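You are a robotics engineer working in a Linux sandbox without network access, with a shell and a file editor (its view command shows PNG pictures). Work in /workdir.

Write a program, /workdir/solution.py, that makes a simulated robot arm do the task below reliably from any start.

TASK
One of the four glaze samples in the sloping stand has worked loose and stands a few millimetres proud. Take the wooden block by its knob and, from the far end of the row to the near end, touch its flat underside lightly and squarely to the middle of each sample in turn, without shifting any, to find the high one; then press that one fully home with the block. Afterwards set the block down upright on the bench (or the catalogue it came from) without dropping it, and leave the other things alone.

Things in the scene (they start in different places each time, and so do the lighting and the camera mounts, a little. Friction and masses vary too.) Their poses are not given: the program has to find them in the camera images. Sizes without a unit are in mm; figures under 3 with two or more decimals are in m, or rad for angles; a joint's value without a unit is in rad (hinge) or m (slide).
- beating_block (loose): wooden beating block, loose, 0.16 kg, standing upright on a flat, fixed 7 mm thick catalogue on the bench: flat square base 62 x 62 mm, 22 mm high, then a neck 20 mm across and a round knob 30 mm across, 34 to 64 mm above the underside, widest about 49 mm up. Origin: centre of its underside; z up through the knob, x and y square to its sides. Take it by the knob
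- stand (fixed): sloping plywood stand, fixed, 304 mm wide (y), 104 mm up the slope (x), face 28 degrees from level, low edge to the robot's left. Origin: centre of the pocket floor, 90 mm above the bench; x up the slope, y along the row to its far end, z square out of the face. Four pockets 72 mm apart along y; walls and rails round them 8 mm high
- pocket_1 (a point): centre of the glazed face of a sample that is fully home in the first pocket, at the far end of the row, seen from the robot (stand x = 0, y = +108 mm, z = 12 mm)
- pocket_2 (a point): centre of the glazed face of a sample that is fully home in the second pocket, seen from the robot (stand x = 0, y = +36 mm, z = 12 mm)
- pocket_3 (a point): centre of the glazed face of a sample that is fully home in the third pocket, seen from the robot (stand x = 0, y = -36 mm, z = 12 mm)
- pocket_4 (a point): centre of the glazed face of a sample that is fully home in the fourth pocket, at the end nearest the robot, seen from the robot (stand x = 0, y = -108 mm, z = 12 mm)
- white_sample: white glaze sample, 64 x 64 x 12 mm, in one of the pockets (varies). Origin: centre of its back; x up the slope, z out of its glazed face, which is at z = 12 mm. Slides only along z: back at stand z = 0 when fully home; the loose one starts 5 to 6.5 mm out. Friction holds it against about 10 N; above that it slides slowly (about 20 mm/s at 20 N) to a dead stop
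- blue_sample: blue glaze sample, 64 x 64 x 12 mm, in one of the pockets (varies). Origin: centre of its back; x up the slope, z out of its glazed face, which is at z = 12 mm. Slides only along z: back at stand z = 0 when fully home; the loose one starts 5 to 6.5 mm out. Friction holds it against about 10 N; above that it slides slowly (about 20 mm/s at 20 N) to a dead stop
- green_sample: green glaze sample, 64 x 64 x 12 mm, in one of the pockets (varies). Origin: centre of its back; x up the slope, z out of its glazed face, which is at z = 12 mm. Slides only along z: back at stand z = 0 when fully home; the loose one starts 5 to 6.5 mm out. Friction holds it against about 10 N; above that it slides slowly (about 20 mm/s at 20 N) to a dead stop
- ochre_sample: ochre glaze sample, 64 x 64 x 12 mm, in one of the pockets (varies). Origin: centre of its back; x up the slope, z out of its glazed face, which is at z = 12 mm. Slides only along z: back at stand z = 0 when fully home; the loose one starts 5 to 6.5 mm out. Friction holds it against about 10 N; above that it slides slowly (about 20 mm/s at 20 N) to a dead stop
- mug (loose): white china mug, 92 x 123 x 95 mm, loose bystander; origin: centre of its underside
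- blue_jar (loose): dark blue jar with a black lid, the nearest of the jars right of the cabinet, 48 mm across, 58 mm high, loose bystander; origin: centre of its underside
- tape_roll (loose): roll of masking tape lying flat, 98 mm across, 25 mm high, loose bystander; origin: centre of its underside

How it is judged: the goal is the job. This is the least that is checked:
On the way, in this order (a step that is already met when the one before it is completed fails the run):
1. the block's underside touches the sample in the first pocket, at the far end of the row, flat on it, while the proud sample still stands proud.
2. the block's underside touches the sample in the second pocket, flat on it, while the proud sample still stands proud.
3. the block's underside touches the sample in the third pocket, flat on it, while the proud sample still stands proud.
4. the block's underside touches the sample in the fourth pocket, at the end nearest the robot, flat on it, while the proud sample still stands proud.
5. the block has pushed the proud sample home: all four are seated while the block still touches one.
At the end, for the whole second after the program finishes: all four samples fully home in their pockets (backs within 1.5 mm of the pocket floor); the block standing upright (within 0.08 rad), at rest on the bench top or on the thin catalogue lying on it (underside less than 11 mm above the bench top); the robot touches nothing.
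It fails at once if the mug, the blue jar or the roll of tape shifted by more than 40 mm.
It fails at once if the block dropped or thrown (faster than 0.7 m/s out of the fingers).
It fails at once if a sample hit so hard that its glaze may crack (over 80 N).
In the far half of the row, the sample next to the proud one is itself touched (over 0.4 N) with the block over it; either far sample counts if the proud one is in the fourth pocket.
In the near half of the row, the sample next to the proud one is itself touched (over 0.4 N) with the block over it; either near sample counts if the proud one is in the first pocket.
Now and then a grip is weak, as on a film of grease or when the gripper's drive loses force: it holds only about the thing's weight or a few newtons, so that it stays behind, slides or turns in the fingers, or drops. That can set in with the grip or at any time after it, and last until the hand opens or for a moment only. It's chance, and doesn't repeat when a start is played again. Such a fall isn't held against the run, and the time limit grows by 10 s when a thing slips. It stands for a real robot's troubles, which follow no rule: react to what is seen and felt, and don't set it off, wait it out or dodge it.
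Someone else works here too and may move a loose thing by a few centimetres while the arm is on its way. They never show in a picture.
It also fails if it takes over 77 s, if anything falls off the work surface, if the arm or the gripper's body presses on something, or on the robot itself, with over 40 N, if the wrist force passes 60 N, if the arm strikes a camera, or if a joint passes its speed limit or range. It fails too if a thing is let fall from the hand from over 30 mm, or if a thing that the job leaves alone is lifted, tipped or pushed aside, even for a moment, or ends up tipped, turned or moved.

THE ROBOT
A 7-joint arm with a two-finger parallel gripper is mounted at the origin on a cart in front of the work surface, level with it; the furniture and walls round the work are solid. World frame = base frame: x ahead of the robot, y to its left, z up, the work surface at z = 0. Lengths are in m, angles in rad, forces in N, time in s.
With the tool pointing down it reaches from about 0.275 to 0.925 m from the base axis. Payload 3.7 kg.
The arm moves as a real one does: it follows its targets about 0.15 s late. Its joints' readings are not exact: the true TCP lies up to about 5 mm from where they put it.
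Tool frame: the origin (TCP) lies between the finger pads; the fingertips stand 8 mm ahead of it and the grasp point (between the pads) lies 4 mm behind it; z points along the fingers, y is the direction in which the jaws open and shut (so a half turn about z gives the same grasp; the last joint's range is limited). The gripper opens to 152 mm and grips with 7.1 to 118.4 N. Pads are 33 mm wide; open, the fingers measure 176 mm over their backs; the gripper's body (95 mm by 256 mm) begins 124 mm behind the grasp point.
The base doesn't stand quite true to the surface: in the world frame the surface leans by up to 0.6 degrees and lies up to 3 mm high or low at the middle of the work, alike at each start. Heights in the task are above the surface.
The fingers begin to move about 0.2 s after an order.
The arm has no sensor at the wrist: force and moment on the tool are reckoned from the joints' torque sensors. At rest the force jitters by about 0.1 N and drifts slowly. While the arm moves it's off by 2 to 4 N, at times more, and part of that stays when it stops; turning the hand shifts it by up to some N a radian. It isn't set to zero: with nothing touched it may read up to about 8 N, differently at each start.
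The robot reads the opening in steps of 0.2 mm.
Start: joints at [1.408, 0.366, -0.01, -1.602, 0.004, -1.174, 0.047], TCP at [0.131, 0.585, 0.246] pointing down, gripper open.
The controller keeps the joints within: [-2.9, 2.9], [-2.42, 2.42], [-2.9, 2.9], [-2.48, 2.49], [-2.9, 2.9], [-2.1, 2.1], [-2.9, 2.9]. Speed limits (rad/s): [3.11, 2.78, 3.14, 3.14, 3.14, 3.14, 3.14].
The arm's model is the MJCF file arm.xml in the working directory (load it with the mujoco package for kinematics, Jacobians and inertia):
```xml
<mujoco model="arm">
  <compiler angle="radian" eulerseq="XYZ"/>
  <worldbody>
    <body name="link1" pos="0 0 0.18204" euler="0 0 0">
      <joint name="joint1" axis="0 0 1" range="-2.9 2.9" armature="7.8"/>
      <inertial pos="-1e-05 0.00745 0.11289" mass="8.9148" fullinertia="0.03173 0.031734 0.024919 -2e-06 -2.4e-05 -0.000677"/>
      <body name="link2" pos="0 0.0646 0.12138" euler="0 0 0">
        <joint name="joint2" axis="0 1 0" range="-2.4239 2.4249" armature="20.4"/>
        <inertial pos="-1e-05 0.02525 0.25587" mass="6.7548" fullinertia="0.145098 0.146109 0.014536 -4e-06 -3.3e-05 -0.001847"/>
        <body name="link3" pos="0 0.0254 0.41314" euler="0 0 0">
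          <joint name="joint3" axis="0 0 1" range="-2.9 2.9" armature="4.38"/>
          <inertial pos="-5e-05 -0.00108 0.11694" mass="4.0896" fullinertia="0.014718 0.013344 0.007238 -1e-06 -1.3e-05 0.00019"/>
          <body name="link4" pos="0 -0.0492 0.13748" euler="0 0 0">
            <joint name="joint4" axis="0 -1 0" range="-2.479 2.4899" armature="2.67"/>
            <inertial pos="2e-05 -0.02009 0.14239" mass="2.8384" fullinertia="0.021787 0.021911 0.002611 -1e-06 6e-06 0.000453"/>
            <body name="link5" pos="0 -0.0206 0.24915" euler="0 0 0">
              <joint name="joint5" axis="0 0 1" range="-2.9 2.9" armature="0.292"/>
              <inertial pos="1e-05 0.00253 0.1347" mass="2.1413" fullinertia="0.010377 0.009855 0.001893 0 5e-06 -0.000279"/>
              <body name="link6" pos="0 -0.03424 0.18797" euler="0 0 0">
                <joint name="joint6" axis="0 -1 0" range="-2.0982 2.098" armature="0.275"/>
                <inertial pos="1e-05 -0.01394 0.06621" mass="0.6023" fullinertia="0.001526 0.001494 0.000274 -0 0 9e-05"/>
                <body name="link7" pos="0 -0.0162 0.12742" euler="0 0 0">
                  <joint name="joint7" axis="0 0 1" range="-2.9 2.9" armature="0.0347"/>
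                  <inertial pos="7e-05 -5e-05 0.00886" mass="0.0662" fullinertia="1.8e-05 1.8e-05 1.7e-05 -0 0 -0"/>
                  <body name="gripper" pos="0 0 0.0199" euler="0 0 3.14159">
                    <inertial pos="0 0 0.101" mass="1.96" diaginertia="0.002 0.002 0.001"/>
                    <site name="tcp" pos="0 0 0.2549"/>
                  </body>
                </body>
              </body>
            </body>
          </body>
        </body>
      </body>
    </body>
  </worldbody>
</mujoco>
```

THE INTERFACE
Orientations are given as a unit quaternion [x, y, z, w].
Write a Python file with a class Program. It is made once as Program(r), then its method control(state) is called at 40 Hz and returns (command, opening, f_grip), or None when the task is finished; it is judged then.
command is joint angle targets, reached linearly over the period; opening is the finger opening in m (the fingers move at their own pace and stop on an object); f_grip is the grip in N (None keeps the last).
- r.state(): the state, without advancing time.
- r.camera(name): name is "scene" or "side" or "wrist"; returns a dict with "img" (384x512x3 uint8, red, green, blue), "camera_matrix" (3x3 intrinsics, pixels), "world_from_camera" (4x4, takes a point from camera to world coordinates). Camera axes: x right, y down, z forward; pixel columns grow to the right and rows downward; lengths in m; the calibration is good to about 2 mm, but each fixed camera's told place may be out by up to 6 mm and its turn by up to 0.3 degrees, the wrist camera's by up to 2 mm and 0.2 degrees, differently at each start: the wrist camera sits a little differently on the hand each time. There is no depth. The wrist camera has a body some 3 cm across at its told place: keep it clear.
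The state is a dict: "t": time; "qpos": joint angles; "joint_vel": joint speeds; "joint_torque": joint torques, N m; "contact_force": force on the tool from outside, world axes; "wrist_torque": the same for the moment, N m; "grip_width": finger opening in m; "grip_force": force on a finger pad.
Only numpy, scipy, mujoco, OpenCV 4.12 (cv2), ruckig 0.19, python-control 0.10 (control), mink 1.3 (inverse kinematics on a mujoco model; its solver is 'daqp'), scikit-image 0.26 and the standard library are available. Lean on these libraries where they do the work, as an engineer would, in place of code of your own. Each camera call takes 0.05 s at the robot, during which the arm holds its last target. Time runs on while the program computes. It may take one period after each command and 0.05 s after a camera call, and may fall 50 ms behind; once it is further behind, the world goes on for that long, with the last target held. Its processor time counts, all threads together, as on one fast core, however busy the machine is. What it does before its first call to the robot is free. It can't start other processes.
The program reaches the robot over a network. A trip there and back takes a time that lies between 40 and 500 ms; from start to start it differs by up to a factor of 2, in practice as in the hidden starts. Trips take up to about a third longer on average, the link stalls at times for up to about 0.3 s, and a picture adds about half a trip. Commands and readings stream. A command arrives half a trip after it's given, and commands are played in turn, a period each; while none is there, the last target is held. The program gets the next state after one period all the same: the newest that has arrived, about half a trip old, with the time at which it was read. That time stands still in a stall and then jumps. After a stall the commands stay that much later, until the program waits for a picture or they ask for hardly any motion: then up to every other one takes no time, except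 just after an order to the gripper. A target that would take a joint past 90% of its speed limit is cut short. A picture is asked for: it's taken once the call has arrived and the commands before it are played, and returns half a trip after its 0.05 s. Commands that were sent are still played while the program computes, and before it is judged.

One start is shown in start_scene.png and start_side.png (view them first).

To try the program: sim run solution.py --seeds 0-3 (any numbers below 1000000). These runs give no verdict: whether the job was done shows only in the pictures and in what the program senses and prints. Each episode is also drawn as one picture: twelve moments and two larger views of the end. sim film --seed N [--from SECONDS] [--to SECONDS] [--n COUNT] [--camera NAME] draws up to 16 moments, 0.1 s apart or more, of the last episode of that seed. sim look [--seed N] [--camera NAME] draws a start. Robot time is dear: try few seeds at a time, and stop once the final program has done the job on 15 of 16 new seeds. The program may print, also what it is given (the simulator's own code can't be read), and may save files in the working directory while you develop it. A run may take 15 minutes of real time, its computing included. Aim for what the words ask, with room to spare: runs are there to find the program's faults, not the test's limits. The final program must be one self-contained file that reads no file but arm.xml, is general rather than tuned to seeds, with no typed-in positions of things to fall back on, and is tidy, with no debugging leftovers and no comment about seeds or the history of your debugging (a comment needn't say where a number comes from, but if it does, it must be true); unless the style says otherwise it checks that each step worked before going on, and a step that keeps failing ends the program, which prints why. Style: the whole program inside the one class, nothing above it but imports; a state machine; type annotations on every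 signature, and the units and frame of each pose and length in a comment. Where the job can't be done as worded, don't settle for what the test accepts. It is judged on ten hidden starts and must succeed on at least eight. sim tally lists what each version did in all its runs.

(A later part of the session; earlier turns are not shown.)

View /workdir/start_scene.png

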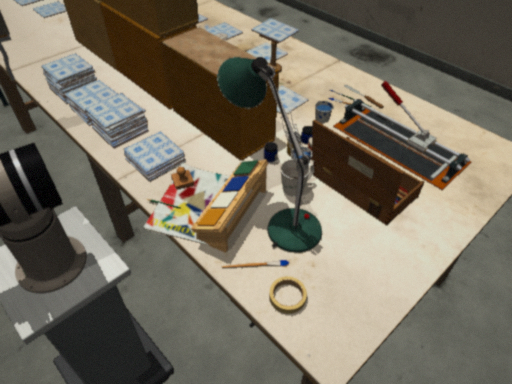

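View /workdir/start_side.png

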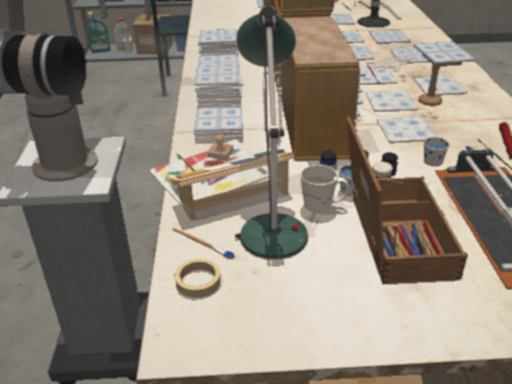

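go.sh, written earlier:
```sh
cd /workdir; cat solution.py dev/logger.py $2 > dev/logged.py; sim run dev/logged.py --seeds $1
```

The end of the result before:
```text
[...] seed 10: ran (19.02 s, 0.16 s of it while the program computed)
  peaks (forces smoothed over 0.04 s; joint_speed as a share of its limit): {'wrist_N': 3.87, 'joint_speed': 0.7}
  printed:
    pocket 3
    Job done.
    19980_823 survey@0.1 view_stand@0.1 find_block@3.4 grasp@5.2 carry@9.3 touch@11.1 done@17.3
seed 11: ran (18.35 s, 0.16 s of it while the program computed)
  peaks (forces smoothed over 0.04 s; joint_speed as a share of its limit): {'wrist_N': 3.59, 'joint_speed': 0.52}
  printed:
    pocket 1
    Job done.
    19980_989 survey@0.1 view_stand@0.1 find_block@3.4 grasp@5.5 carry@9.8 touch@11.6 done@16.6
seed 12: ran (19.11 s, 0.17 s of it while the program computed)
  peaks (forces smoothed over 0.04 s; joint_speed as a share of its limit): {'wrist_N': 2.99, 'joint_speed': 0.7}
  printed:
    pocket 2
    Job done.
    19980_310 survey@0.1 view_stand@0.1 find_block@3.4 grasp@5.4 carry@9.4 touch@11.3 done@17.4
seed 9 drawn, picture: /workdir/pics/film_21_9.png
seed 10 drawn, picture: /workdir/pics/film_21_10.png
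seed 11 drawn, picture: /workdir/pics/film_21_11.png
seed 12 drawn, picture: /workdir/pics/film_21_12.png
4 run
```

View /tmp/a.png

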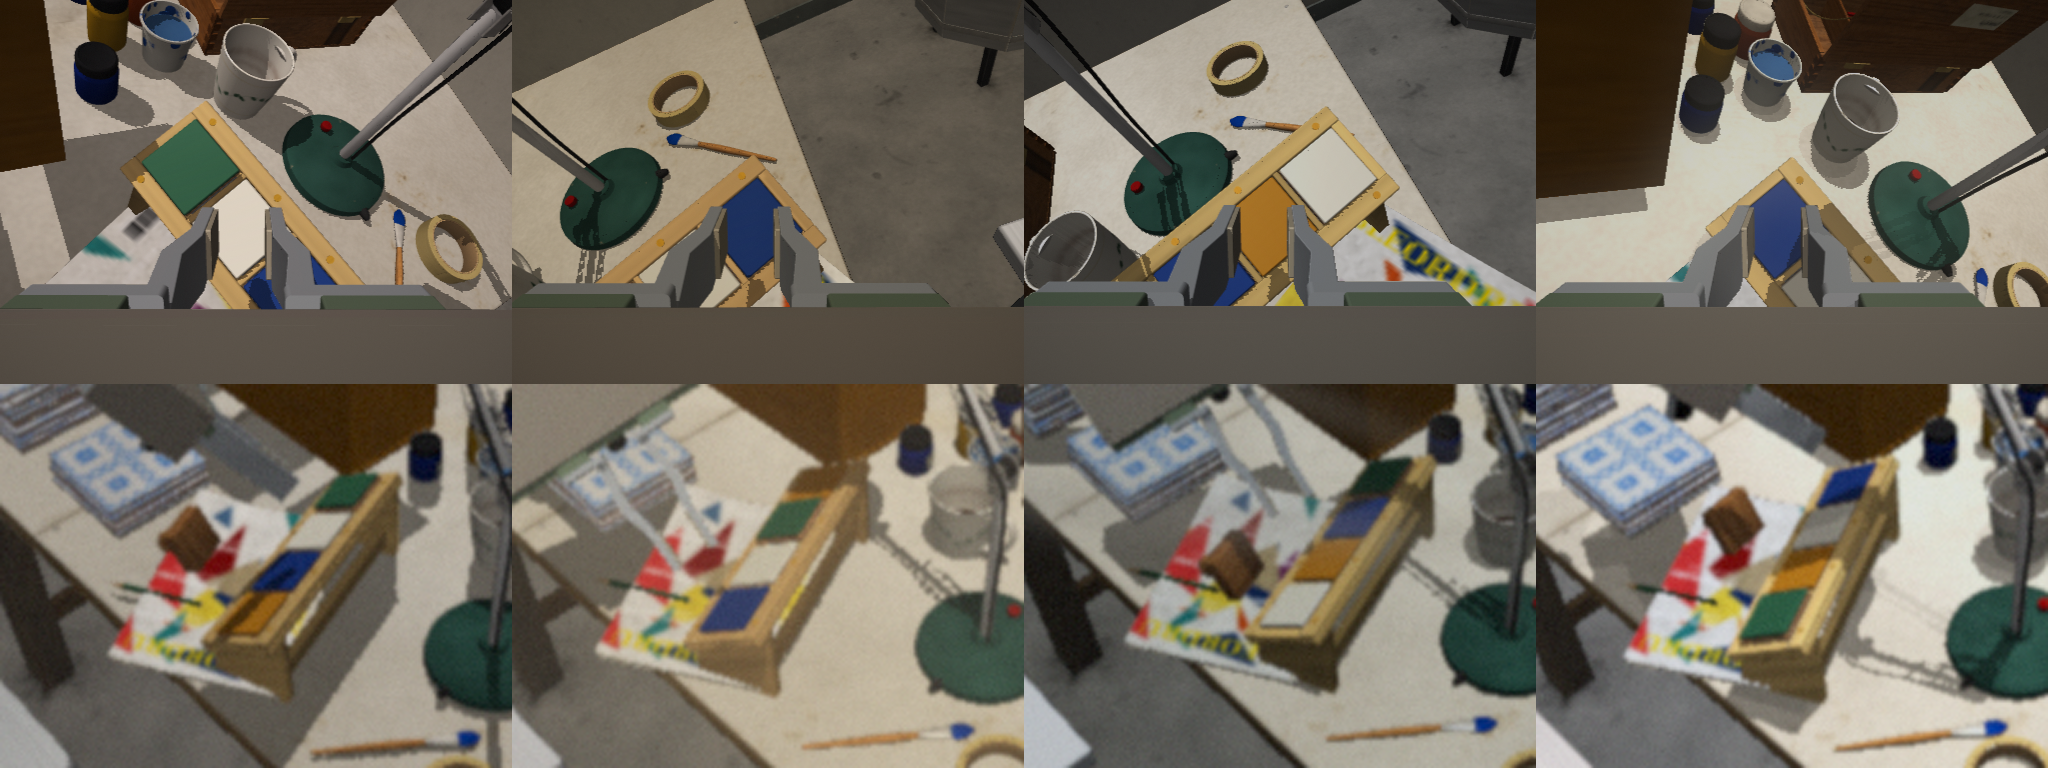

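```bash
cd /workdir; PYTHONPATH=dev python - <<'E'
from ed import Ed
e=Ed('dev/logger.py')
e.span("    def feel(","    def lift_off(",'''    def feel(s, n, *a):
        i=len(s.L); o=yield from super().feel(n,*a); F=np.array([l[0]['contact_force']@n for l in s.L[i:]] or [0])
        s.fe.append((i,len(s.L),n)); b=s.b=np.percentile(F[-60:],25)
        s.tr.append('[%s%.1fN %.1fs]'%('' if o else 'MISS',F[-30:].max()-b,len(F)/40)); return o
''')
e("s.hv=[]","s.fe=[]");e("stand=s.stand),open","stand=s.stand,fe=s.fe),open");e("'(+%.1f lat%.1f)'%(F.max()-F[0],np.linalg.norm(lat)*1e3)","'+%.1f'%(F.max()-F[0])");e.save()
E
bash dev/go.sh 13-20 | grep -v drawn; cat > dev/noise.py <<'E'
from centre import *
for f in sorted(glob.glob('dev/logs/*.pkl'),key=os.path.getmtime)[-int(sys.argv[1]):]:
  D=pickle.load(open(f,'rb'));o=[]
  for i,j,n in D.get('fe',[]):
    L=D['L'][i:j];F=np.array([l[0]['contact_force']@n for l in L]);z=np.array([fk(l[0]['qpos'])[:3,3]@n for l in L])
    o.append(max([F[k]-np.median(F[max(0,k-23):k+1]) for k in range(len(F)) if z[k]>z[-1]+.0005],default=0))
  print(f[9:-4],np.round(o,1),*centre(D)[:4:2])
E
python dev/noise.py 8; python dev/held.py 8
```

```text
seed 13: ran (76.7 s, 0.28 s of it while the program computed)
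  peaks (forces smoothed over 0.04 s; joint_speed as a share of its limit): {'wrist_N': 20.42, 'joint_speed': 0.7}; upsets: ['beating_block was moved 32 mm at 2.1 s']
  printed:
    20.8 s: the block slipped in the fingers
    Faces at stand z [12.  12.2 12.9 19. ] mm
    Pressed the sample in pocket 4 in by 6.2 mm
    20024_875 survey@0.1 view_stand@0.1 find_block@3.3 grasp@5.3 carry@9.6 touch@11.4 [4.5N 5.8s] recover@19.7 set_down@20.8 [15.0N 2.2s] withdraw@25.7 find_block@26.9 grasp@28.6 carry@32.6 touch@34.5 [4.7N 5.0s] +0.5 [4.8N 3.2s] +1.1 [4.3N 2.7s] +0.2 [4.3N 2.0s] +0.1 press@60.6 +0.0 set_down@66.8
    Job done.
    20024_875 survey@0.1 view_stand@0.1 find_block@3.3 grasp@5.3 carry@9.6 touch@11.4 [4.5N 5.8s] recover@19.7 set_down@20.8 [15.0N 2.2s] withdraw@25.7 find_block@26.9 grasp@28.6 carry@32.6 touch@34.5 [4.7N 5.0s] +0.5 [4.8N 3.2s] +1.1 [4.3N 2.7s] +0.2 [4.3N 2.0s] +0.1 press@60.6 +0.0 set_down@66.8 [5.3N 2.6s] withdraw@73.2 done@75.1
seed 14: ran (51.22 s, 0.19 s of it while the program computed)
  peaks (forces smoothed over 0.04 s; joint_speed as a share of its limit): {'wrist_N': 23.58, 'joint_speed': 0.7}
  printed:
    Faces at stand z [12.4 18.1 13.7 14. ] mm
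    Pressed the sample in pocket 2 in by 5.7 mm
    Job done.
    20024_452 survey@0.1 view_stand@0.1 find_block@3.4 grasp@5.1 carry@9.0 touch@10.8 [5.8N 4.9s] +0.9 [9.5N 3.0s] +0.0 [3.8N 1.5s] +0.2 [4.1N 1.3s] +0.1 press@35.3 +0.1 set_down@42.5 [6.7N 2.6s] withdraw@47.8 done@49.7
seed 15: ran (54.72 s, 0.23 s of it while the program computed)
  peaks (forces smoothed over 0.04 s; joint_speed as a share of its limit): {'wrist_N': 23.69, 'joint_speed': 0.7}
  printed:
    Faces at stand z [12.8 18.9 13.2 13.1] mm
    Pressed the sample in pocket 2 in by 6.6 mm
    Job done.
    20024_484 survey@0.1 view_stand@0.1 find_block@3.5 grasp@5.5 carry@10.1 touch@11.9 [3.7N 4.2s] +0.5 [5.0N 2.6s] +0.9 [4.1N 2.1s] +0.2 [4.0N 2.8s] +0.2 press@37.6 +0.2 set_down@45.9 [6.5N 2.6s] withdraw@51.2 done@53.2
seed 16: ran (54.87 s, 0.25 s of it while the program computed)
  peaks (forces smoothed over 0.04 s; joint_speed as a share of its limit): {'wrist_N': 24.41, 'joint_speed': 0.7}; upsets: ['beating_block was moved 20 mm at 2.2 s']
  printed:
    Faces at stand z [11.6 17.  12.4 12.4] mm
    Pressed the sample in pocket 2 in by 5.8 mm
    Job done.
    20024_275 survey@0.1 view_stand@0.1 find_block@4.0 grasp@6.1 carry@10.7 touch@12.5 [7.7N 5.1s] +1.2 [6.0N 3.0s] +1.0 [4.0N 1.8s] +0.1 [4.1N 1.8s] +0.1 press@38.1 +0.0 set_down@45.8 [4.7N 2.6s] withdraw@51.4 done@53.3
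seed 17: ran (54.26 s, 0.21 s of it while the program computed)
  peaks (forces smoothed over 0.04 s; joint_speed as a share of its limit): {'wrist_N': 24.49, 'joint_speed': 0.7}
  printed:
    Faces at stand z [11.8 17.3 12.2 12.3] mm
    Pressed the sample in pocket 2 in by 5.8 mm
    Job done.
    20077_087 survey@0.1 view_stand@0.1 find_block@3.4 grasp@5.5 carry@9.7 touch@11.5 [6.5N 5.2s] +1.3 [8.1N 3.0s] +1.1 [4.4N 2.3s] +0.2 [4.6N 2.0s] +0.1 press@37.6 +0.1 set_down@45.5 [5.8N 2.5s] withdraw@50.8 done@52.7
seed 18: ran (71.05 s, 0.26 s of it while the program computed)
  peaks (forces smoothed over 0.04 s; joint_speed as a share of its limit): {'wrist_N': 26.08, 'joint_speed': 0.7}; upsets: ['beating_block was moved 35 mm at 4.6 s']
  printed:
    12.7 s: the block slipped in the fingers
    Faces at stand z [17.1 11.8 12.7 12.6] mm
    Pressed the sample in pocket 1 in by 5.3 mm
    Job done.
    20082_880 survey@0.1 view_stand@0.1 find_block@3.8 grasp@5.9 carry@10.3 touch@12.2 recover@12.4 set_down@12.7 [4.4N 2.1s] withdraw@17.3 find_block@18.6 grasp@19.3 carry@23.6 touch@25.5 [5.5N 4.8s] +1.0 [5.0N 4.9s] +0.6 [4.2N 1.8s] +0.4 [4.5N 1.9s] +0.0 press@53.2 +0.1 set_down@61.1 [4.1N 3.3s] withdraw@67.2 done@69.4
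seed 19: ran (54.24 s, 0.25 s of it while the program computed)
  peaks (forces smoothed over 0.04 s; joint_speed as a share of its limit): {'wrist_N': 23.25, 'joint_speed': 0.7}
  printed:
    Faces at stand z [13.1 13.  19.5 13.9] mm
    Pressed the sample in pocket 3 in by 6.2 mm
    Job done.
    20089_093 survey@0.3 view_stand@0.3 find_block@3.7 grasp@5.6 carry@9.8 touch@11.7 [5.7N 4.7s] +1.2 [7.4N 3.4s] +1.5 [4.1N 2.3s] +0.4 [3.9N 1.8s] +0.1 press@37.5 +0.1 set_down@44.2 [6.4N 2.6s] withdraw@50.4 done@52.5
seed 20: ran (55.42 s, 0.19 s of it while the program computed)
  peaks (forces smoothed over 0.04 s; joint_speed as a share of its limit): {'wrist_N': 23.52, 'joint_speed': 0.7}; upsets: ['beating_block was moved 26 mm at 2.2 s']
  printed:
    Faces at stand z [12.6 17.5 13.  13. ] mm
    Pressed the sample in pocket 2 in by 5.4 mm
    Job done.
    20105_439 survey@0.1 view_stand@0.1 find_block@3.6 grasp@5.8 carry@9.7 touch@11.7 [5.6N 4.5s] +1.1 [5.5N 3.7s] +1.0 [4.6N 2.4s] +0.5 [5.0N 2.2s] +0.1 press@38.8 +0.0 set_down@46.5 [5.9N 2.5s] withdraw@51.8 done@53.8
8 run
20024_452 [0.8 0.4 0.6 0.  1.1] p2(2.5 2.4 0.7°) p3(1.2 -0.5 0.8°)
20024_275 [0.7 0.6 0.4 0.3 0.9] p2(2.5 1.9 0.5°) p3(0.5 -0.7 0.5°)
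20024_484 [0.5 0.4 0.4 0.4 0.9] p2(0.1 2.4 0.4°) p3(-2.1 -0.6 0.3°)
20024_875 [0.8 1.6 0.8 1.1 0.7 0.6 1.1] p2(3.4 3.6 0.4°) p3(2.1 1.2 0.8°)
20077_087 [0.6 0.5 0.5 0.3 1. ] p2(1.9 3.9 0.6°) p3(-0.4 2.6 0.9°)
20089_093 [0.9 0.7 1.  0.3 0.6] p2(-0.4 2.2 1.5°) p3(-0.9 0.9 1.9°)
20082_880 [2.7 1.  0.7 0.3 0.7 0.8] p2(3.2 1.7 0.8°) p3(1.8 -1.5 0.8°)
20105_439 [0.6 0.6 0.6 0.4 1.2] p2(2.0 2.3 0.7°) p3(0.6 -0.7 0.7°)
20024_452 0.95:1.8/0.3 0.96:1.3/0.5 0.93:1.1/0.5 0.95:0.8/0.4 0.87:1.0/1.4 0.97:1.4/0.5 0.95:1.4/0.4 0.95:1.3/0.4 0.90:1.2/0.2 0.98:0.9/1.2 0.83:0.7/0.4
20024_275 0.94:0.9/0.1 0.91:1.8/1.0 0.91:1.2/0.8 0.98:1.0/1.1 0.94:1.3/1.2 0.96:1.5/0.7 0.97:0.7/1.0 0.95:1.5/0.8 0.93:1.5/0.8 0.96:1.7/1.9 0.96:1.6/0.9
20024_484 0.94:1.1/0.4 0.95:1.3/0.8 0.94:1.3/0.7 0.98:0.7/0.7 0.94:0.8/0.7 0.98:1.2/0.8 0.95:0.5/0.5 0.93:1.2/0.6 0.94:1.0/0.9 0.98:0.7/0.8 0.98:1.0/0.6
20024_875 0.93:0.7/0.3 0.95:1.1/0.9 0.00:12.9/14.8 0.98:0.9/0.1 0.92:1.2/0.7 0.94:1.0/0.6 0.90:1.5/0.6 0.80:0.8/0.8 0.89:1.8/1.9 0.83:1.2/1.3 0.94:1.0/0.6 0.98:1.0/0.9 0.97:1.2/0.8 0.97:1.3/0.7
20077_087 0.98:0.8/0.1 0.98:0.7/0.7 0.98:0.7/0.7 0.99:0.8/0.8 0.97:0.9/1.0 0.99:0.7/0.7 0.99:0.6/0.7 0.98:0.5/0.5 0.96:0.6/0.7 0.99:0.7/0.7 0.99:0.7/0.7
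20089_093 0.94:1.5/0.4 0.95:1.7/0.9 0.90:1.6/0.8 0.97:1.4/1.0 0.97:1.5/0.9 0.98:1.2/0.8 0.98:0.9/1.8 0.98:1.4/0.9 0.97:1.4/0.8 0.97:1.4/0.8 0.97:1.5/0.7
20082_880 0.97:1.3/0.2 0.00:None 0.00:None 0.97:1.4/0.1 0.95:0.5/0.4 0.87:2.5/1.9 0.96:0.8/0.9 0.94:0.3/0.2 0.92:0.7/0.6 0.92:1.2/1.0 0.98:0.9/0.5 0.88:0.9/0.5 0.94:0.3/0.2 0.94:0.5/0.2
20105_439 0.97:1.2/0.1 0.99:0.6/0.5 0.94:0.5/0.5 0.99:0.5/0.3 0.97:0.8/0.8 0.97:0.8/0.5 0.95:0.5/0.6 0.99:0.6/0.6 0.94:0.5/0.3 0.99:0.3/0.2 0.99:0.8/0.4
```

```bash
cd /workdir; python dev/plot.py 20024_875 >/dev/null; cp /tmp/a.png /tmp/a1.png; python dev/plot.py 20082_880 > /dev/null; python -c "
import cv2,numpy as np
cv2.imwrite('/tmp/a.png',np.vstack([cv2.imread('/tmp/a1.png')[440:1320],cv2.imread('/tmp/a.png')[440:1320]]))"
cat > dev/t8.py <<'E'
from centre import *
for f,a,b in(('20024_875',19.2,21.),('20082_880',11.3,12.8)):
 D=pickle.load(open(f'dev/logs/{f}.pkl','rb'));L=D['L'];S=D['stand'];print()
 for l in L[::2]:
  if a<l[0]['t']<b: print('%.2f:%.0f/%.1f'%(l[0]['t'],l[0]['grip_force'],l[0]['grip_width']*1e3),end=' ')
for f in ('20024_452','20077_087'):
 D=pickle.load(open(f'dev/logs/{f}.pkl','rb'));L=D['L'];S=D['stand'];i,j,n=D['fe'][1];print('\n')
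 for l in L[j-40:j+4]:print('%.2f:%.1f/%.2f/%.2f'%(l[0]['t'],l[0]['contact_force']@n,*[(np.linalg.inv(S)@fk(q)@l[3])[2,3]*1e3 for q in (l[1],l[0]['qpos'])]),end=' ')
E
python dev/t8.py
```

View /tmp/a.png

```text

19.24:80/27.7 19.29:80/27.7 19.34:80/27.7 19.39:80/27.7 19.43:80/27.7 19.49:80/27.7 19.54:80/27.7 19.59:80/27.7 19.64:60/27.7 19.68:20/28.1 19.74:80/26.8 19.79:80/26.8 19.84:80/26.8 19.89:80/26.8 19.94:80/26.8 19.99:80/26.8 20.04:80/26.8 20.08:80/26.8 20.14:80/26.8 20.18:80/26.8 20.24:80/26.8 20.29:80/26.8 20.34:80/26.8 20.39:80/26.8 20.44:80/26.8 20.49:80/26.8 20.54:80/26.8 20.59:80/26.8 20.64:80/26.8 20.68:80/26.8 20.74:80/26.8 20.79:80/26.8 20.98:80/26.8 
11.32:80/27.7 11.38:80/27.7 11.43:80/27.7 11.48:80/27.7 11.53:80/27.7 11.59:80/27.7 11.63:80/27.7 11.68:80/27.7 11.73:80/27.7 11.78:80/27.7 11.83:80/27.7 11.88:80/27.7 11.93:80/27.7 11.98:80/27.7 12.03:80/27.7 12.08:80/27.7 12.13:80/27.7 12.18:80/27.7 12.23:80/27.7 12.28:80/27.7 12.33:80/27.7 12.38:80/27.7 12.43:80/27.5 12.48:80/27.2 12.53:80/27.2 12.58:80/27.2 12.63:80/27.2 12.68:80/27.2 12.73:80/27.2 

22.90:-0.3/18.65/19.25 22.93:-0.5/18.61/19.19 22.96:-0.4/18.57/19.16 22.98:-0.5/18.53/19.11 23.01:-0.4/18.49/19.10 23.03:-0.4/18.45/19.03 23.06:-0.4/18.41/18.99 23.08:-0.3/18.37/18.97 23.11:-0.3/18.33/18.90 23.13:-0.3/18.29/18.87 23.16:-0.3/18.25/18.84 23.18:-0.2/18.21/18.80 23.21:-0.2/18.17/18.75 23.23:-0.3/18.13/18.72 23.26:-0.3/18.09/18.66 23.28:-0.3/18.05/18.65 23.31:-0.2/18.01/18.59 23.33:-0.2/17.97/18.54 23.36:-0.3/17.93/18.52 23.38:-0.4/17.89/18.47 23.41:-0.4/17.85/18.43 23.43:-0.4/17.81/18.38 23.46:-0.2/17.77/18.35 23.48:-0.2/17.73/18.30 23.51:-0.1/17.69/18.27 23.53:-0.0/17.65/18.25 23.55:0.2/17.61/18.21 23.58:3.1/17.78/18.20 23.60:3.4/17.78/18.21 23.63:3.9/17.78/18.18 23.66:4.9/17.78/18.17 23.68:5.5/17.78/18.18 23.71:6.7/17.78/18.16 23.73:7.5/17.78/18.16 23.76:8.5/17.78/18.15 23.78:8.8/17.78/18.14 23.81:8.8/17.78/18.11 23.83:9.0/17.78/18.10 23.86:8.9/17.78/18.07 23.88:8.9/17.78/18.05 23.91:8.6/18.05/18.05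 23.93:8.6/18.33/18.06 23.96:8.4/18.61/18.05 23.98:8.5/18.89/18.06 

23.82:-2.6/17.97/18.41 23.84:-2.4/17.93/18.37 23.87:-2.5/17.89/18.32 23.89:-2.4/17.85/18.29 23.92:-2.2/17.81/18.26 23.94:-2.5/17.77/18.20 23.97:-2.0/17.73/18.18 23.99:-2.3/17.69/18.13 24.01:-2.1/17.65/18.08 24.04:-2.2/17.61/18.03 24.07:-2.1/17.57/18.00 24.09:-2.1/17.53/17.97 24.12:-2.1/17.49/17.94 24.14:-2.2/17.45/17.89 24.17:-2.1/17.41/17.85 24.19:-2.0/17.37/17.79 24.22:-2.0/17.33/17.77 24.24:-1.9/17.29/17.72 24.27:-1.9/17.25/17.67 24.29:-1.8/17.21/17.64 24.32:-1.9/17.17/17.62 24.34:-1.8/17.13/17.56 24.37:-1.8/17.09/17.53 24.39:-1.9/17.05/17.50 24.42:-2.0/17.01/17.44 24.44:-1.9/16.97/17.41 24.46:-1.4/16.93/17.37 24.49:-0.7/16.89/17.36 24.52:-0.1/17.06/17.34 24.54:0.9/17.06/17.33 24.57:1.9/17.06/17.31 24.59:2.6/17.06/17.31 24.62:3.2/17.06/17.30 24.64:4.1/17.06/17.31 24.67:5.1/17.06/17.29 24.69:5.3/17.06/17.29 24.72:5.2/17.06/17.28 24.74:5.4/17.06/17.30 24.77:5.6/17.06/17.29 24.79:5.9/17.06/17.29 24.82:6.1/17.35/17.27 24.84:6.3/17.64/17.29 24.86:6.5/17.93/17.29 24.89:6.9/18.22/17.29
```

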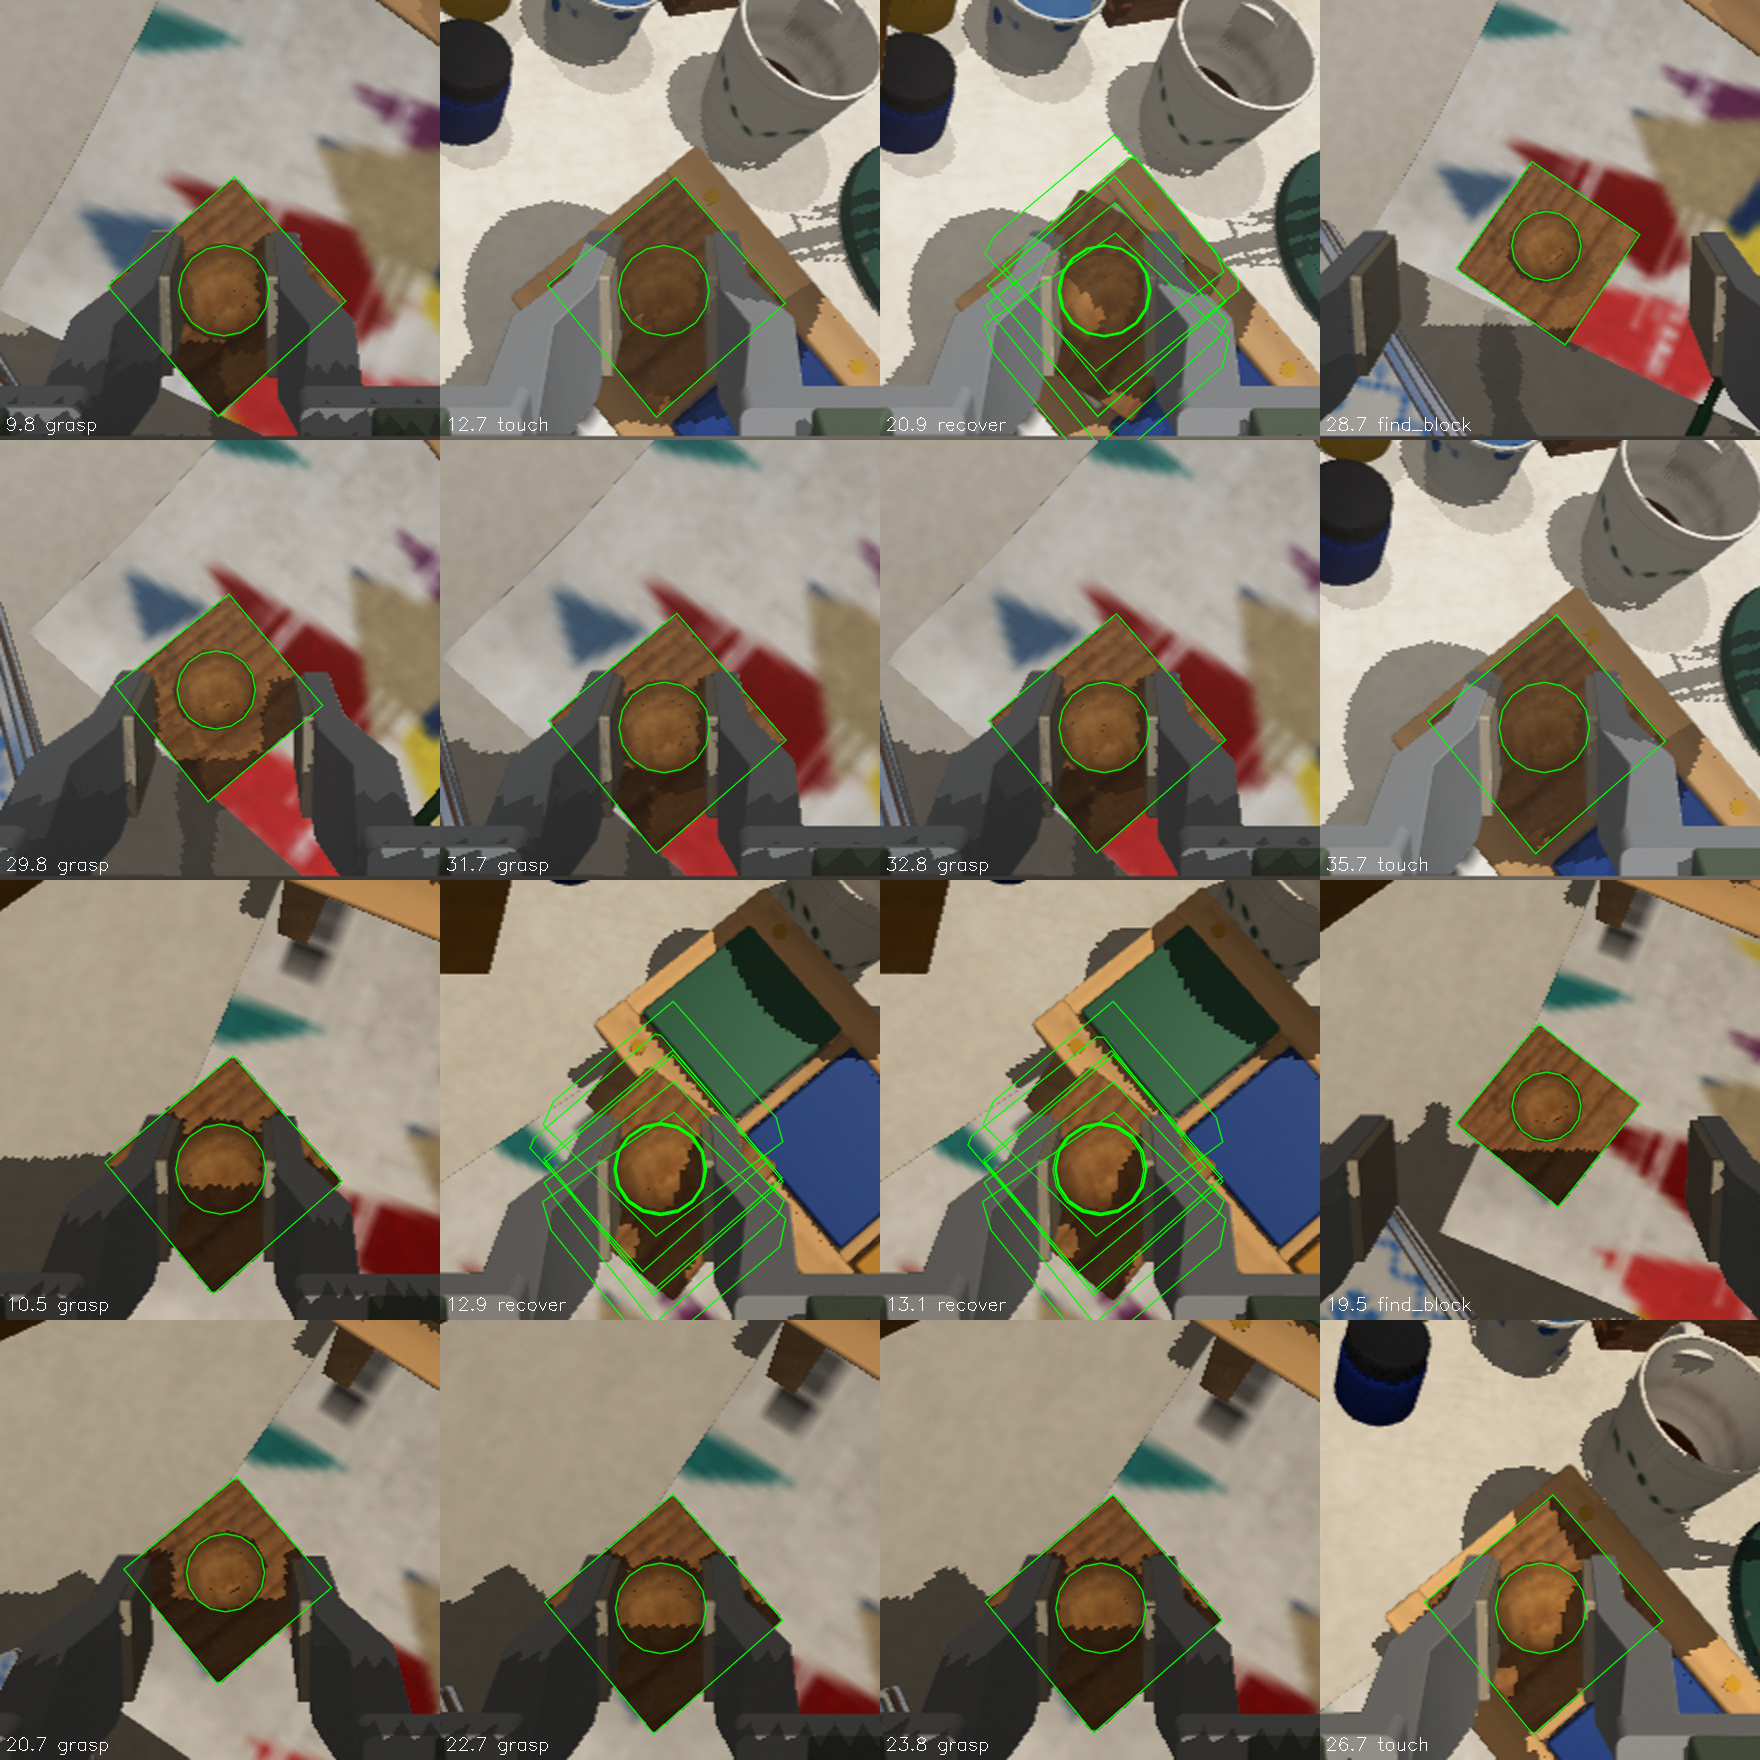

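```bash
cd /workdir; PYTHONPATH=dev python - <<'E'
from ed import Ed
e=Ed()
e.span("        start, depth = self.commanded(), 0.0\n        recent","    def push(",'''        start, depth, armed = self.commanded(), 0.0, 0.0  # `armed`: depth (m) of the next stop
        recent: deque = deque(maxlen=24)  # N along the normal
        while depth < reach:
            if self.backlog < 2:
                recent.append(self.reading["contact_force"] @ normal)
                level = np.median(recent)
                if depth >= armed and recent[-1] - level > self.TOUCH_FORCE:
                    self.target.update(self.reading["qpos"])
                    yield from self.wait(0.3)
                    if self.reading["contact_force"] @ normal - level > self.SURE_FORCE:
                        return True
                    armed = depth + 0.0001
                depth += (self.BRISK_SPEED if depth < brisk else self.TOUCH_SPEED) * self.PERIOD
                self.solve(self.target, self.pose(-depth * normal) @ start)
            yield
        return False

''')
e(" and depth < 0.015 and self.knob_in_fingers()"," and depth < 0.015")
e("    LAG = 0.15  # s, of the arm behind its targets\n","")
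e("0.0016, 0.005","0.0015, 0.005");e("1.7, 2.5","1.7, 2.2")
e('''            if self.state in ("carry", "touch", "press"):
''','''            lost = self.state == "set_down" and self.hand_empty()
            if lost or self.state in ("carry", "touch", "press"):
''')
e.span("    def knob_in_fingers","    def grip_steady",'''    def hand_empty(self) -> bool:
        """Whether the closed fingers have met with nothing between them."""
        return self.reading["grip_width"] < 0.010

''')
e("seen is not None and self.knob_in_fingers():",'seen is not None and abs(self.reading["grip_width"] - 2 * self.KNOB_RADIUS) < 0.005:')
e('''                self.held_width = self''','''                self.hold[:3, :3] = self.held_view[:3, :3]
                self.held_width = self''')
e("if not met and self.knob_in_fingers():","if not met:")
e('''            return "set_down" if self.pressed else "carry"
        if self.reading["grip_width"] < 0.010:
            self.holding = False
            return self.retry("the block was lost from the fingers", "withdraw")
''','''            return self.retry("the hold was in doubt", "set_down" if self.pressed else "carry")
        if self.hand_empty():
            self.holding = False
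            if self.over_stand():
                yield from self.move(self.porch(self.next_pocket()))
            return self.retry("the block was lost from the fingers", "find_block")
''')
e('''        self.block = block
        return "grasp"
''','''        self.block = block
        return "done" if self.pressed else "grasp"
''')
e('''        if not self.hold_intact():
            return "recover"
        return "set_down" if self.pressed else "carry"
''','''        return "carry" if self.hold_intact() else "recover"
''')
e.span("    def withdraw","    # ------------------------------------------------------------------ the job",'''    def withdraw(self) -> Generator[None, None, str]:
        """Let go of the block and draw the hand clear."""
        yield from self.work_fingers(self.OPEN_NARROW)
        if self.reading["grip_width"] < self.OPEN_NARROW - 0.005:
            return self.retry("the fingers did not open", "withdraw")
        yield from self.move(self.backed(self.commanded(), 0.06))
        return "done" if self.failure else "find_block"

''')
e('''"""Measure the block with the wrist camera from above where it was last seen."""''','''"""Measure the standing block with the wrist camera: to take it, or as the last check."""''')
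e("feeling for the surface, and let go.","feeling for the surface.")
e("               -> set_down -> withdraw\n","""               -> set_down -> withdraw -> find_block -> done

    If the grip falters, `recover` has the block set down and taken afresh, and the job goes on
    where it left off. A block that has fallen over is not righted.
""")
e('''        block = self.search_block(view)
        if block is None:
            return self.retry("the block is not in the scene picture", "survey")''','''        block = self.spot_block(view)
        if block is None:
            return self.retry("the fixed cameras don't show the block", "survey")''')
e('''rough = self.search_block(self.picture("scene"))''','''rough = self.spot_block(self.picture("scene"))''')
e("rough = self.search_block(view)","rough = self.search_block(view)[1]")
e("the block can't be made out from the wrist","the block is not seen standing upright")
e('''    def search_block(self, view: dict) -> Optional[np.ndarray]:
        """Rough pose of the upright block: the wood-coloured patch that best fits its outline."""''','''    def spot_block(self, view: dict) -> Optional[np.ndarray]:
        """Rough pose of the block from a scene picture or, if glare spoils that, from the side."""
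        finds = [self.search_block(view)]
        if finds[0][0] < 0.6:
            finds.append(self.search_block(self.picture("side")))
        return max(finds, key=lambda find: find[0])[1]

    def search_block(self, view: dict) -> tuple[float, Optional[np.ndarray]]:
        """Score (0 to 1) and rough pose of the wood-coloured patch most like the upright block."""''')
e('''        points, seen = self.plan(view, wood,''','''        bulk = np.array(list(itertools.product((-0.052, 0.052), (-0.152, 0.152), (-0.02, 0.008))))
        self.paint(wood, self.project(view, self.placed(self.stand, bulk)), 0)  # not the stand
        points, seen = self.plan(view, wood,''')
e("        return found\n","        return best, found\n");e("best, found = 0.45, None","best, found = 0.4, None")
e.span("    def paint(","    @staticmethod",'''    def paint(mask: np.ndarray, pixels: np.ndarray, value: int = 1) -> None:
        """Fill the convex hull of `pixels` (column, row)."""
        hull = cv2.convexHull(np.round(pixels * 16).astype(np.int32))
        cv2.fillConvexPoly(mask, hull, value, shift=4)

''')
e.span("    def fit_resting_block",None,'''    def colours_within(self, view: dict, block: np.ndarray) -> np.ndarray:
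        """Colour ratios of the pixels in sight where a block at this pose has its base."""
        mask = np.zeros_like(view["hidden"])
        self.paint(mask, self.block_outline(view, block)[0])
        return view["chroma"][mask > view["hidden"]]

    def fit_resting_block(self, view: dict, rough: np.ndarray) -> Optional[np.ndarray]:
        """Pose of the block standing near `rough`; also learns its colour in this light."""
        inside = self.colours_within(view, rough)
        if len(inside) < 200:
            return None
        self.wood = np.median(inside, axis=0)
        block, agreement = self.fit_block(view, rough, (0.01, 0.01, 0.001, 0.001, 0.001, 0.2))
        return block if agreement > 0.6 else None

    def fit_held_block(self, view: dict, hold: np.ndarray,
                       reaches: Sequence[int]) -> tuple[np.ndarray, float]:
        """Pose of the held block near `hold`, both in the tool frame, and how well it agrees."""
        spread = (0.001, 0.001, 0.002, 0.1, 0.1, 0.1)
        block, agreement = self.fit_block(view, view["tool"] @ hold, spread, reaches)
        return np.linalg.inv(view["tool"]) @ block, agreement

    def search_held_block(self, view: dict) -> Optional[np.ndarray]:
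        """Pose (tool frame) of a block that has swung about the jaw axis or spun about its own."""
        pivot = self.pose((0, 0, -self.GRASP_BACK))  # tool frame
        best, found = 0.6, None
        for swing, spin in itertools.product(range(-30, 31, 15), range(-30, 46, 15)):  # degrees
            swung = pivot @ self.pose((0, 0, 0), "y", np.radians(swing)) @ np.linalg.inv(pivot)
            start = swung @ self.held_view @ self.pose((0, 0, 0), "z", np.radians(spin))
            hold, agreement = self.fit_held_block(view, start, (7, 4, 3))
            if agreement > best:
                inside = self.colours_within(view, view["tool"] @ hold)
                agreement *= np.mean(np.abs(inside[:, 0] - self.wood[0]) < 0.1) ** 2
            if agreement > best:
                best, found = agreement, hold
        return found
''')
e('''        seen = self.fit_held_block(self.picture("wrist")) if self.grip_steady() else None
        if seen is None:
            return False
''','''        if not self.grip_steady():
            return False
        seen, agreement = self.fit_held_block(self.picture("wrist"), self.held_view, (2, 3))
''')
e("return shift < 0.004","return agreement > 0.5 and shift < 0.004")
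e('''seen = self.fit_held_block(self.picture("wrist"))''','''seen = self.search_held_block(self.picture("wrist"))''')
e("    WOOD = np.array([0.40, 0.50])  # its colour, as log(red/green) and log(green/blue)\n","")
e("self.wood = self.WOOD","self.wood = np.zeros(2)  # the block's colour: log(red/green), log(green/blue)")
e.save()
e=Ed('dev/fake.py');e("def search_block(s,*a): return B","def search_block(s,*a): return 1,B");e("def fit_held_block(s,v): return s.held_view","def fit_held_block(s,*a): return s.held_view,1");e.save()
e=Ed('dev/held.py');e("h=p.fit_held_block(view(v))","h=p.fit_held_block(view(v),p.held_view,(2,3))[0]");e.save()
E
python dev/fake.py | tail -9 | cut -c1-90
for s in $(seq 0 23); do p=$(sim look --seed $s --camera side| awk '{print $2}'); cp $p dev/looks/d$s.png; done; (cd dev; sed "s/d\['scene'\]/d['side']/;s/looks\/s/looks\/d/;s/looks.pkl/sides.pkl/" cal.py > cal2.py; python cal2.py)
cat > dev/t8.py <<'E'
from centre import *
for i,(c,d) in enumerate(zip(*[pickle.load(open(f'dev/{n}.pkl','rb')) for n in('looks','sides')])):
  r.c=c;v=p.picture('scene');p.stand=p.search_stand(v);ms.clear();a=p.search_block(v);r.c=d;b=p.search_block(p.picture('side'));print(i,np.reshape(ms,(6,-1)).max(1).round(2),sh(a[1])[:2],b[1] is not None and sh(b[1])[:2])
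for f in ('20024_875','20082_880','19348642'):
 for v in pickle.load(open(f'dev/logs/{f}.pkl','rb'))['V']:
  if v['holding'] and v['st']['t']<21.5:
    p.wood=v['wood'];p.held_view=v['held_view'];t=time.time();h=p.search_held_block(view(v));print(f,v['state'],None if h is None else sh(np.linalg.inv(p.held_view)@h),round(time.time()-t,2))
E
python dev/t8.py
```

```text
(0.49, -0.19, 20, 0.483, 0.01, -13, 1) None T=51.2 [37. 57. 26.  1. 51.] find_block touch 
(0.458, -0.145, 15, 0.4, 0, 50, 0) None T=53.9 [81. 70. 31.  1. 51.] touch press set_down 
(0.458, -0.145, 31, 0.49, -0.03, -35, 1) None T=52.1 [86. 52. 62.  1. 51.] touch set_down 
(0.458, -0.198, 15, 0.5, 0.03, 10, 2) None T=51.4 [50. 70.  4.  1. 51.] find_block touch w
(0.458, -0.198, 31, 0.4, 0.02, -35, 3) None T=52.0 [ 67. 134.  12.   1.  51.] touch touch 
(0.498, -0.145, 15, 0.52, -0.04, 50, 0) None T=53.7 [30. 30. 69.  1. 51.] carry press find
(0.498, -0.145, 31, 0.39, -0.03, 40, 1) None T=51.6 [66. 93. 57.  1. 51.] touch touch find
(0.498, -0.198, 15, 0.45, 0, 0, 2) None T=51.3 [23. 30. 30.  1. 51.] find_block touch with
(0.498, -0.198, 31, 0.5, 0.02, -35, 3) None T=51.9 [38. 42. 12.  1. 51.] find_block set_do
0 [0.71 0.29 0.38 0.57 0.39 0.37] [465.9  -0.8] [460.1   1.3]
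1 [0.78 0.25 0.8  0.66 0.41 0.44] [489.2  15.9] [484.5  29.5]
2 [0.75 0.14 0.78 0.62 0.42 0.41] [444.9  32. ] [439.9  23.8]
3 [0.74 0.29 0.12 0.48 0.41 0.42] [486.1  11.3] [477.6  39.9]
4 [0.74 0.37 0.31 0.36 0.4  0.31] [456.7   6. ] [704.1  -8.6]
5 [0.75 0.4  0.27 0.47 0.45 0.45] [486.   -4.8] [476.4  23.1]
6 [0.8  0.36 0.33 0.56 0.4  0.36] [461.9 -12.9] [454.8 -16.9]
7 [0.72 0.37 0.35 0.52 0.26 0.23] [423.5   9.5] [412.4  39.9]
8 [0.77 0.33 0.38 0.64 0.43 0.34] [423.5  -6.6] [417.  -12.4]
9 [0.73 0.34 0.75 0.44 0.36 0.47] [484.4  31.5] [478.6  43.1]
10 [0.75 0.32 0.32 0.42 0.19 0.29] [457.9  -4.9] [703.4 -10.2]
11 [0.75 0.15 0.3  0.44 0.34 0.35] [447.6  13.7] [701.3  -8.3]
12 [0.48 0.43 0.25 0.63 0.39 0.41] [426.4  33.4] [423.6  35.8]
13 [0.75 0.35 0.28 0.66 0.38 0.44] [474.   31.4] [468.1  27.9]
14 [0.72 0.27 0.27 0.43 0.45 0.43] [466.9 -20.5] [825.9  -5.5]
15 [0.77 0.37 0.26 0.62 0.4  0.43] [478.   23.4] [472.2  31.7]
16 [0.78 0.15 0.75 0.69 0.41 0.42] [433.7   3.1] [424.7   5. ]
17 [0.8  0.16 0.81 0.55 0.45 0.43] [489.2  23.7] [480.3  35.8]
18 [0.75 0.39 0.17 0.49 0.43 0.41] [486.8  -6.8] [477.3  -4.3]
19 [0.76 0.26 0.28 0.6  0.37 0.39] [478.    7.3] [469.4  17.4]
20 [0.8  0.82 0.3  0.64 0.39 0.42] [470.3  10.6] [460.1  -5.2]
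21 [0.74 0.25 0.28 0.54 0.39 0.42] [442.5   9.2] [432.9  15.6]
22 [0.73 0.42 0.31 0.53 0.35 0.51] [485.1  11. ] [478.9   1.6]
23 [0.77 0.22 0.15 0.42 0.44 0.43] [490.  -16.9] [701.3 -12.5]
20024_875 grasp [-0.2  0.1 -0.7  0.2  0.2  0.1] 0.05
20024_875 touch [-0.3  0.5 -0.8 -0.6  0.4  0.6] 0.09
20024_875 recover [-3.2  3.9  0.4 16.5  2.2  5.1] 0.08
20082_880 grasp [ 0.2  0.1 -1.3 -0.  -0.1  0.1] 0.04
20082_880 recover [-2.5  4.1 -0.8 11.5  2.   5.2] 0.08
20082_880 recover [-2.4  4.2 -0.8 11.4  1.9  5.2] 0.07
19348642 grasp [ 0.1  1.  -3.5 24.7 -0.4  1.4] 0.04
19348642 grasp [ 0.8 -0.3 -1.3 20.8 -0.7 -0.6] 0.04
```

```bash
cd /workdir; PYTHONPATH=dev python - <<'E'
from ed import Ed
e=Ed()
e('''        blobs[np.linalg.norm(points - self.stand[:3, 3], axis=2) > 0.4] = -1.0
''','''        away = points - self.stand[:3, 3]  # m, world; beyond the stand is wooden furniture
        blobs[(np.linalg.norm(away, axis=2) > 0.35) | (away[..., 0] > 0.13)] = -1.0
''');e("best, found = 0.4, None","best, found = 0.45, None");e.save()
E
cat > dev/drop.py <<'E'

B2=Program
class Program(B2):
    did=0
    def control(s,st):
        c=super().control(st)
        if c is not None and s.did<6 and (s.did or WHEN):
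            s.did+=1; return c[0],.04,c[2]
        return c
E
bash dev/go.sh 14-17 | grep -v drawn
sed "s/WHEN/s.state=='carry'/" dev/drop.py > dev/d1.py; bash dev/go.sh 21 dev/d1.py
sed "s/WHEN/(s.state=='touch' and st['t']>14)/" dev/drop.py > dev/d1.py; bash dev/go.sh 22 dev/d1.py
```

```text
seed 14: ran (52.36 s, 0.23 s of it while the program computed)
  peaks (forces smoothed over 0.04 s; joint_speed as a share of its limit): {'wrist_N': 23.68, 'joint_speed': 0.7}
  printed:
    Faces at stand z [12.4 18.2 13.6 13.9] mm
    Pressed the sample in pocket 2 in by 5.8 mm
    Job done.
    20357_452 survey@0.1 view_stand@0.1 find_block@3.4 grasp@5.2 carry@9.1 touch@10.9 [5.2N 5.1s] +0.0 [5.0N 3.0s] +0.2 [4.1N 1.7s] +0.1 [4.5N 1.5s] +0.0 press@36.2 +0.2 set_down@43.6 [4.9N 2.6s] withdraw@49.0 find_block@50.2 done@50.8
seed 15: ran (55.85 s, 0.25 s of it while the program computed)
  peaks (forces smoothed over 0.04 s; joint_speed as a share of its limit): {'wrist_N': 24.78, 'joint_speed': 0.7}
  printed:
    Faces at stand z [12.9 18.9 13.2 13.1] mm
    Pressed the sample in pocket 2 in by 6.7 mm
    Job done.
    20357_484 survey@0.1 view_stand@0.1 find_block@3.5 grasp@5.5 carry@10.1 touch@11.9 [3.9N 4.4s] +0.2 [4.8N 2.8s] +0.2 [3.8N 2.2s] +0.2 [4.3N 3.2s] +0.2 press@38.5 +0.2 set_down@46.9 [3.2N 2.8s] withdraw@52.4 find_block@53.6 done@54.3
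seed 16: ran (55.35 s, 0.17 s of it while the program computed)
  peaks (forces smoothed over 0.04 s; joint_speed as a share of its limit): {'wrist_N': 23.89, 'joint_speed': 0.7}; upsets: ['beating_block was moved 20 mm at 2.2 s']
  printed:
    Faces at stand z [11.6 17.1 12.5 12.4] mm
    Pressed the sample in pocket 2 in by 5.8 mm
    Job done.
    20357_275 survey@0.1 view_stand@0.1 find_block@4.0 grasp@6.1 carry@10.4 touch@12.2 [5.3N 5.2s] +0.1 [5.9N 3.2s] +0.1 [3.7N 1.9s] +0.1 [4.2N 1.9s] +0.1 press@38.3 +0.2 set_down@46.5 [4.2N 2.6s] withdraw@51.9 find_block@53.1 done@53.8
seed 17: ran (54.75 s, 0.24 s of it while the program computed)
  peaks (forces smoothed over 0.04 s; joint_speed as a share of its limit): {'wrist_N': 23.59, 'joint_speed': 0.7}
  printed:
    Faces at stand z [11.8 17.3 12.3 12.4] mm
    Pressed the sample in pocket 2 in by 5.9 mm
    Job done.
    20357_087 survey@0.1 view_stand@0.1 find_block@3.4 grasp@5.5 carry@9.8 touch@11.6 [6.5N 5.3s] +0.2 [6.8N 3.2s] +0.2 [3.3N 2.4s] +0.1 [3.6N 2.1s] +0.1 press@38.2 +0.1 set_down@46.0 [3.7N 2.7s] withdraw@51.4 find_block@52.6 done@53.2
4 run
seed 21: ran (59.19 s, 0.23 s of it while the program computed)
  peaks (forces smoothed over 0.04 s; joint_speed as a share of its limit): {'wrist_N': 28.29, 'joint_speed': 0.7}
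  printed:
    10.3 s: the block slipped in the fingers
    10.5 s: the block was lost from the fingers
    Faces at stand z [12.2 17.2 13.2 13.5] mm
    Pressed the sample in pocket 2 in by 5.3 mm
    Job done.
    20434_943 survey@0.1 view_stand@0.1 find_block@3.4 grasp@5.6 carry@9.6 recover@10.1 set_down@10.3 find_block@10.5 grasp@11.4 carry@15.4 touch@17.2 [5.6N 5.0s] +0.2 [5.7N 3.5s] +0.2 [4.3N 1.8s] +0.1 [4.2N 1.6s] +0.0 press@42.9 +0.1 set_down@50.2 [5.1N 2.8s] withdraw@55.7 find_block@57.0 done@57.6
seed 21 drawn, picture: /workdir/pics/film_34_21.png
1 run
seed 22: ran (69.89 s, 0.36 s of it while the program computed)
  peaks (forces smoothed over 0.04 s; joint_speed as a share of its limit): {'wrist_N': 28.01, 'joint_speed': 0.7}
  printed:
    15.4 s: the block slipped in the fingers
    Faces at stand z [12.9 12.9 13.9 19.7] mm
    Pressed the sample in pocket 4 in by 6.2 mm
    Job done.
    20495_429 survey@0.1 view_stand@0.1 find_block@3.6 grasp@5.8 carry@10.1 touch@11.9 recover@14.3 set_down@15.4 [6.7N 1.3s] withdraw@19.5 find_block@20.7 grasp@21.9 carry@25.7 touch@27.5 [5.0N 4.6s] +0.1 [6.1N 3.5s] +0.4 [3.6N 3.1s] +0.2 [3.9N 2.5s] +0.2 press@54.5 +0.3 set_down@60.3 [3.7N 2.8s] withdraw@66.5 find_block@67.7 done@68.3
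seed 22 drawn, picture: /workdir/pics/film_35_22.png
1 run
```

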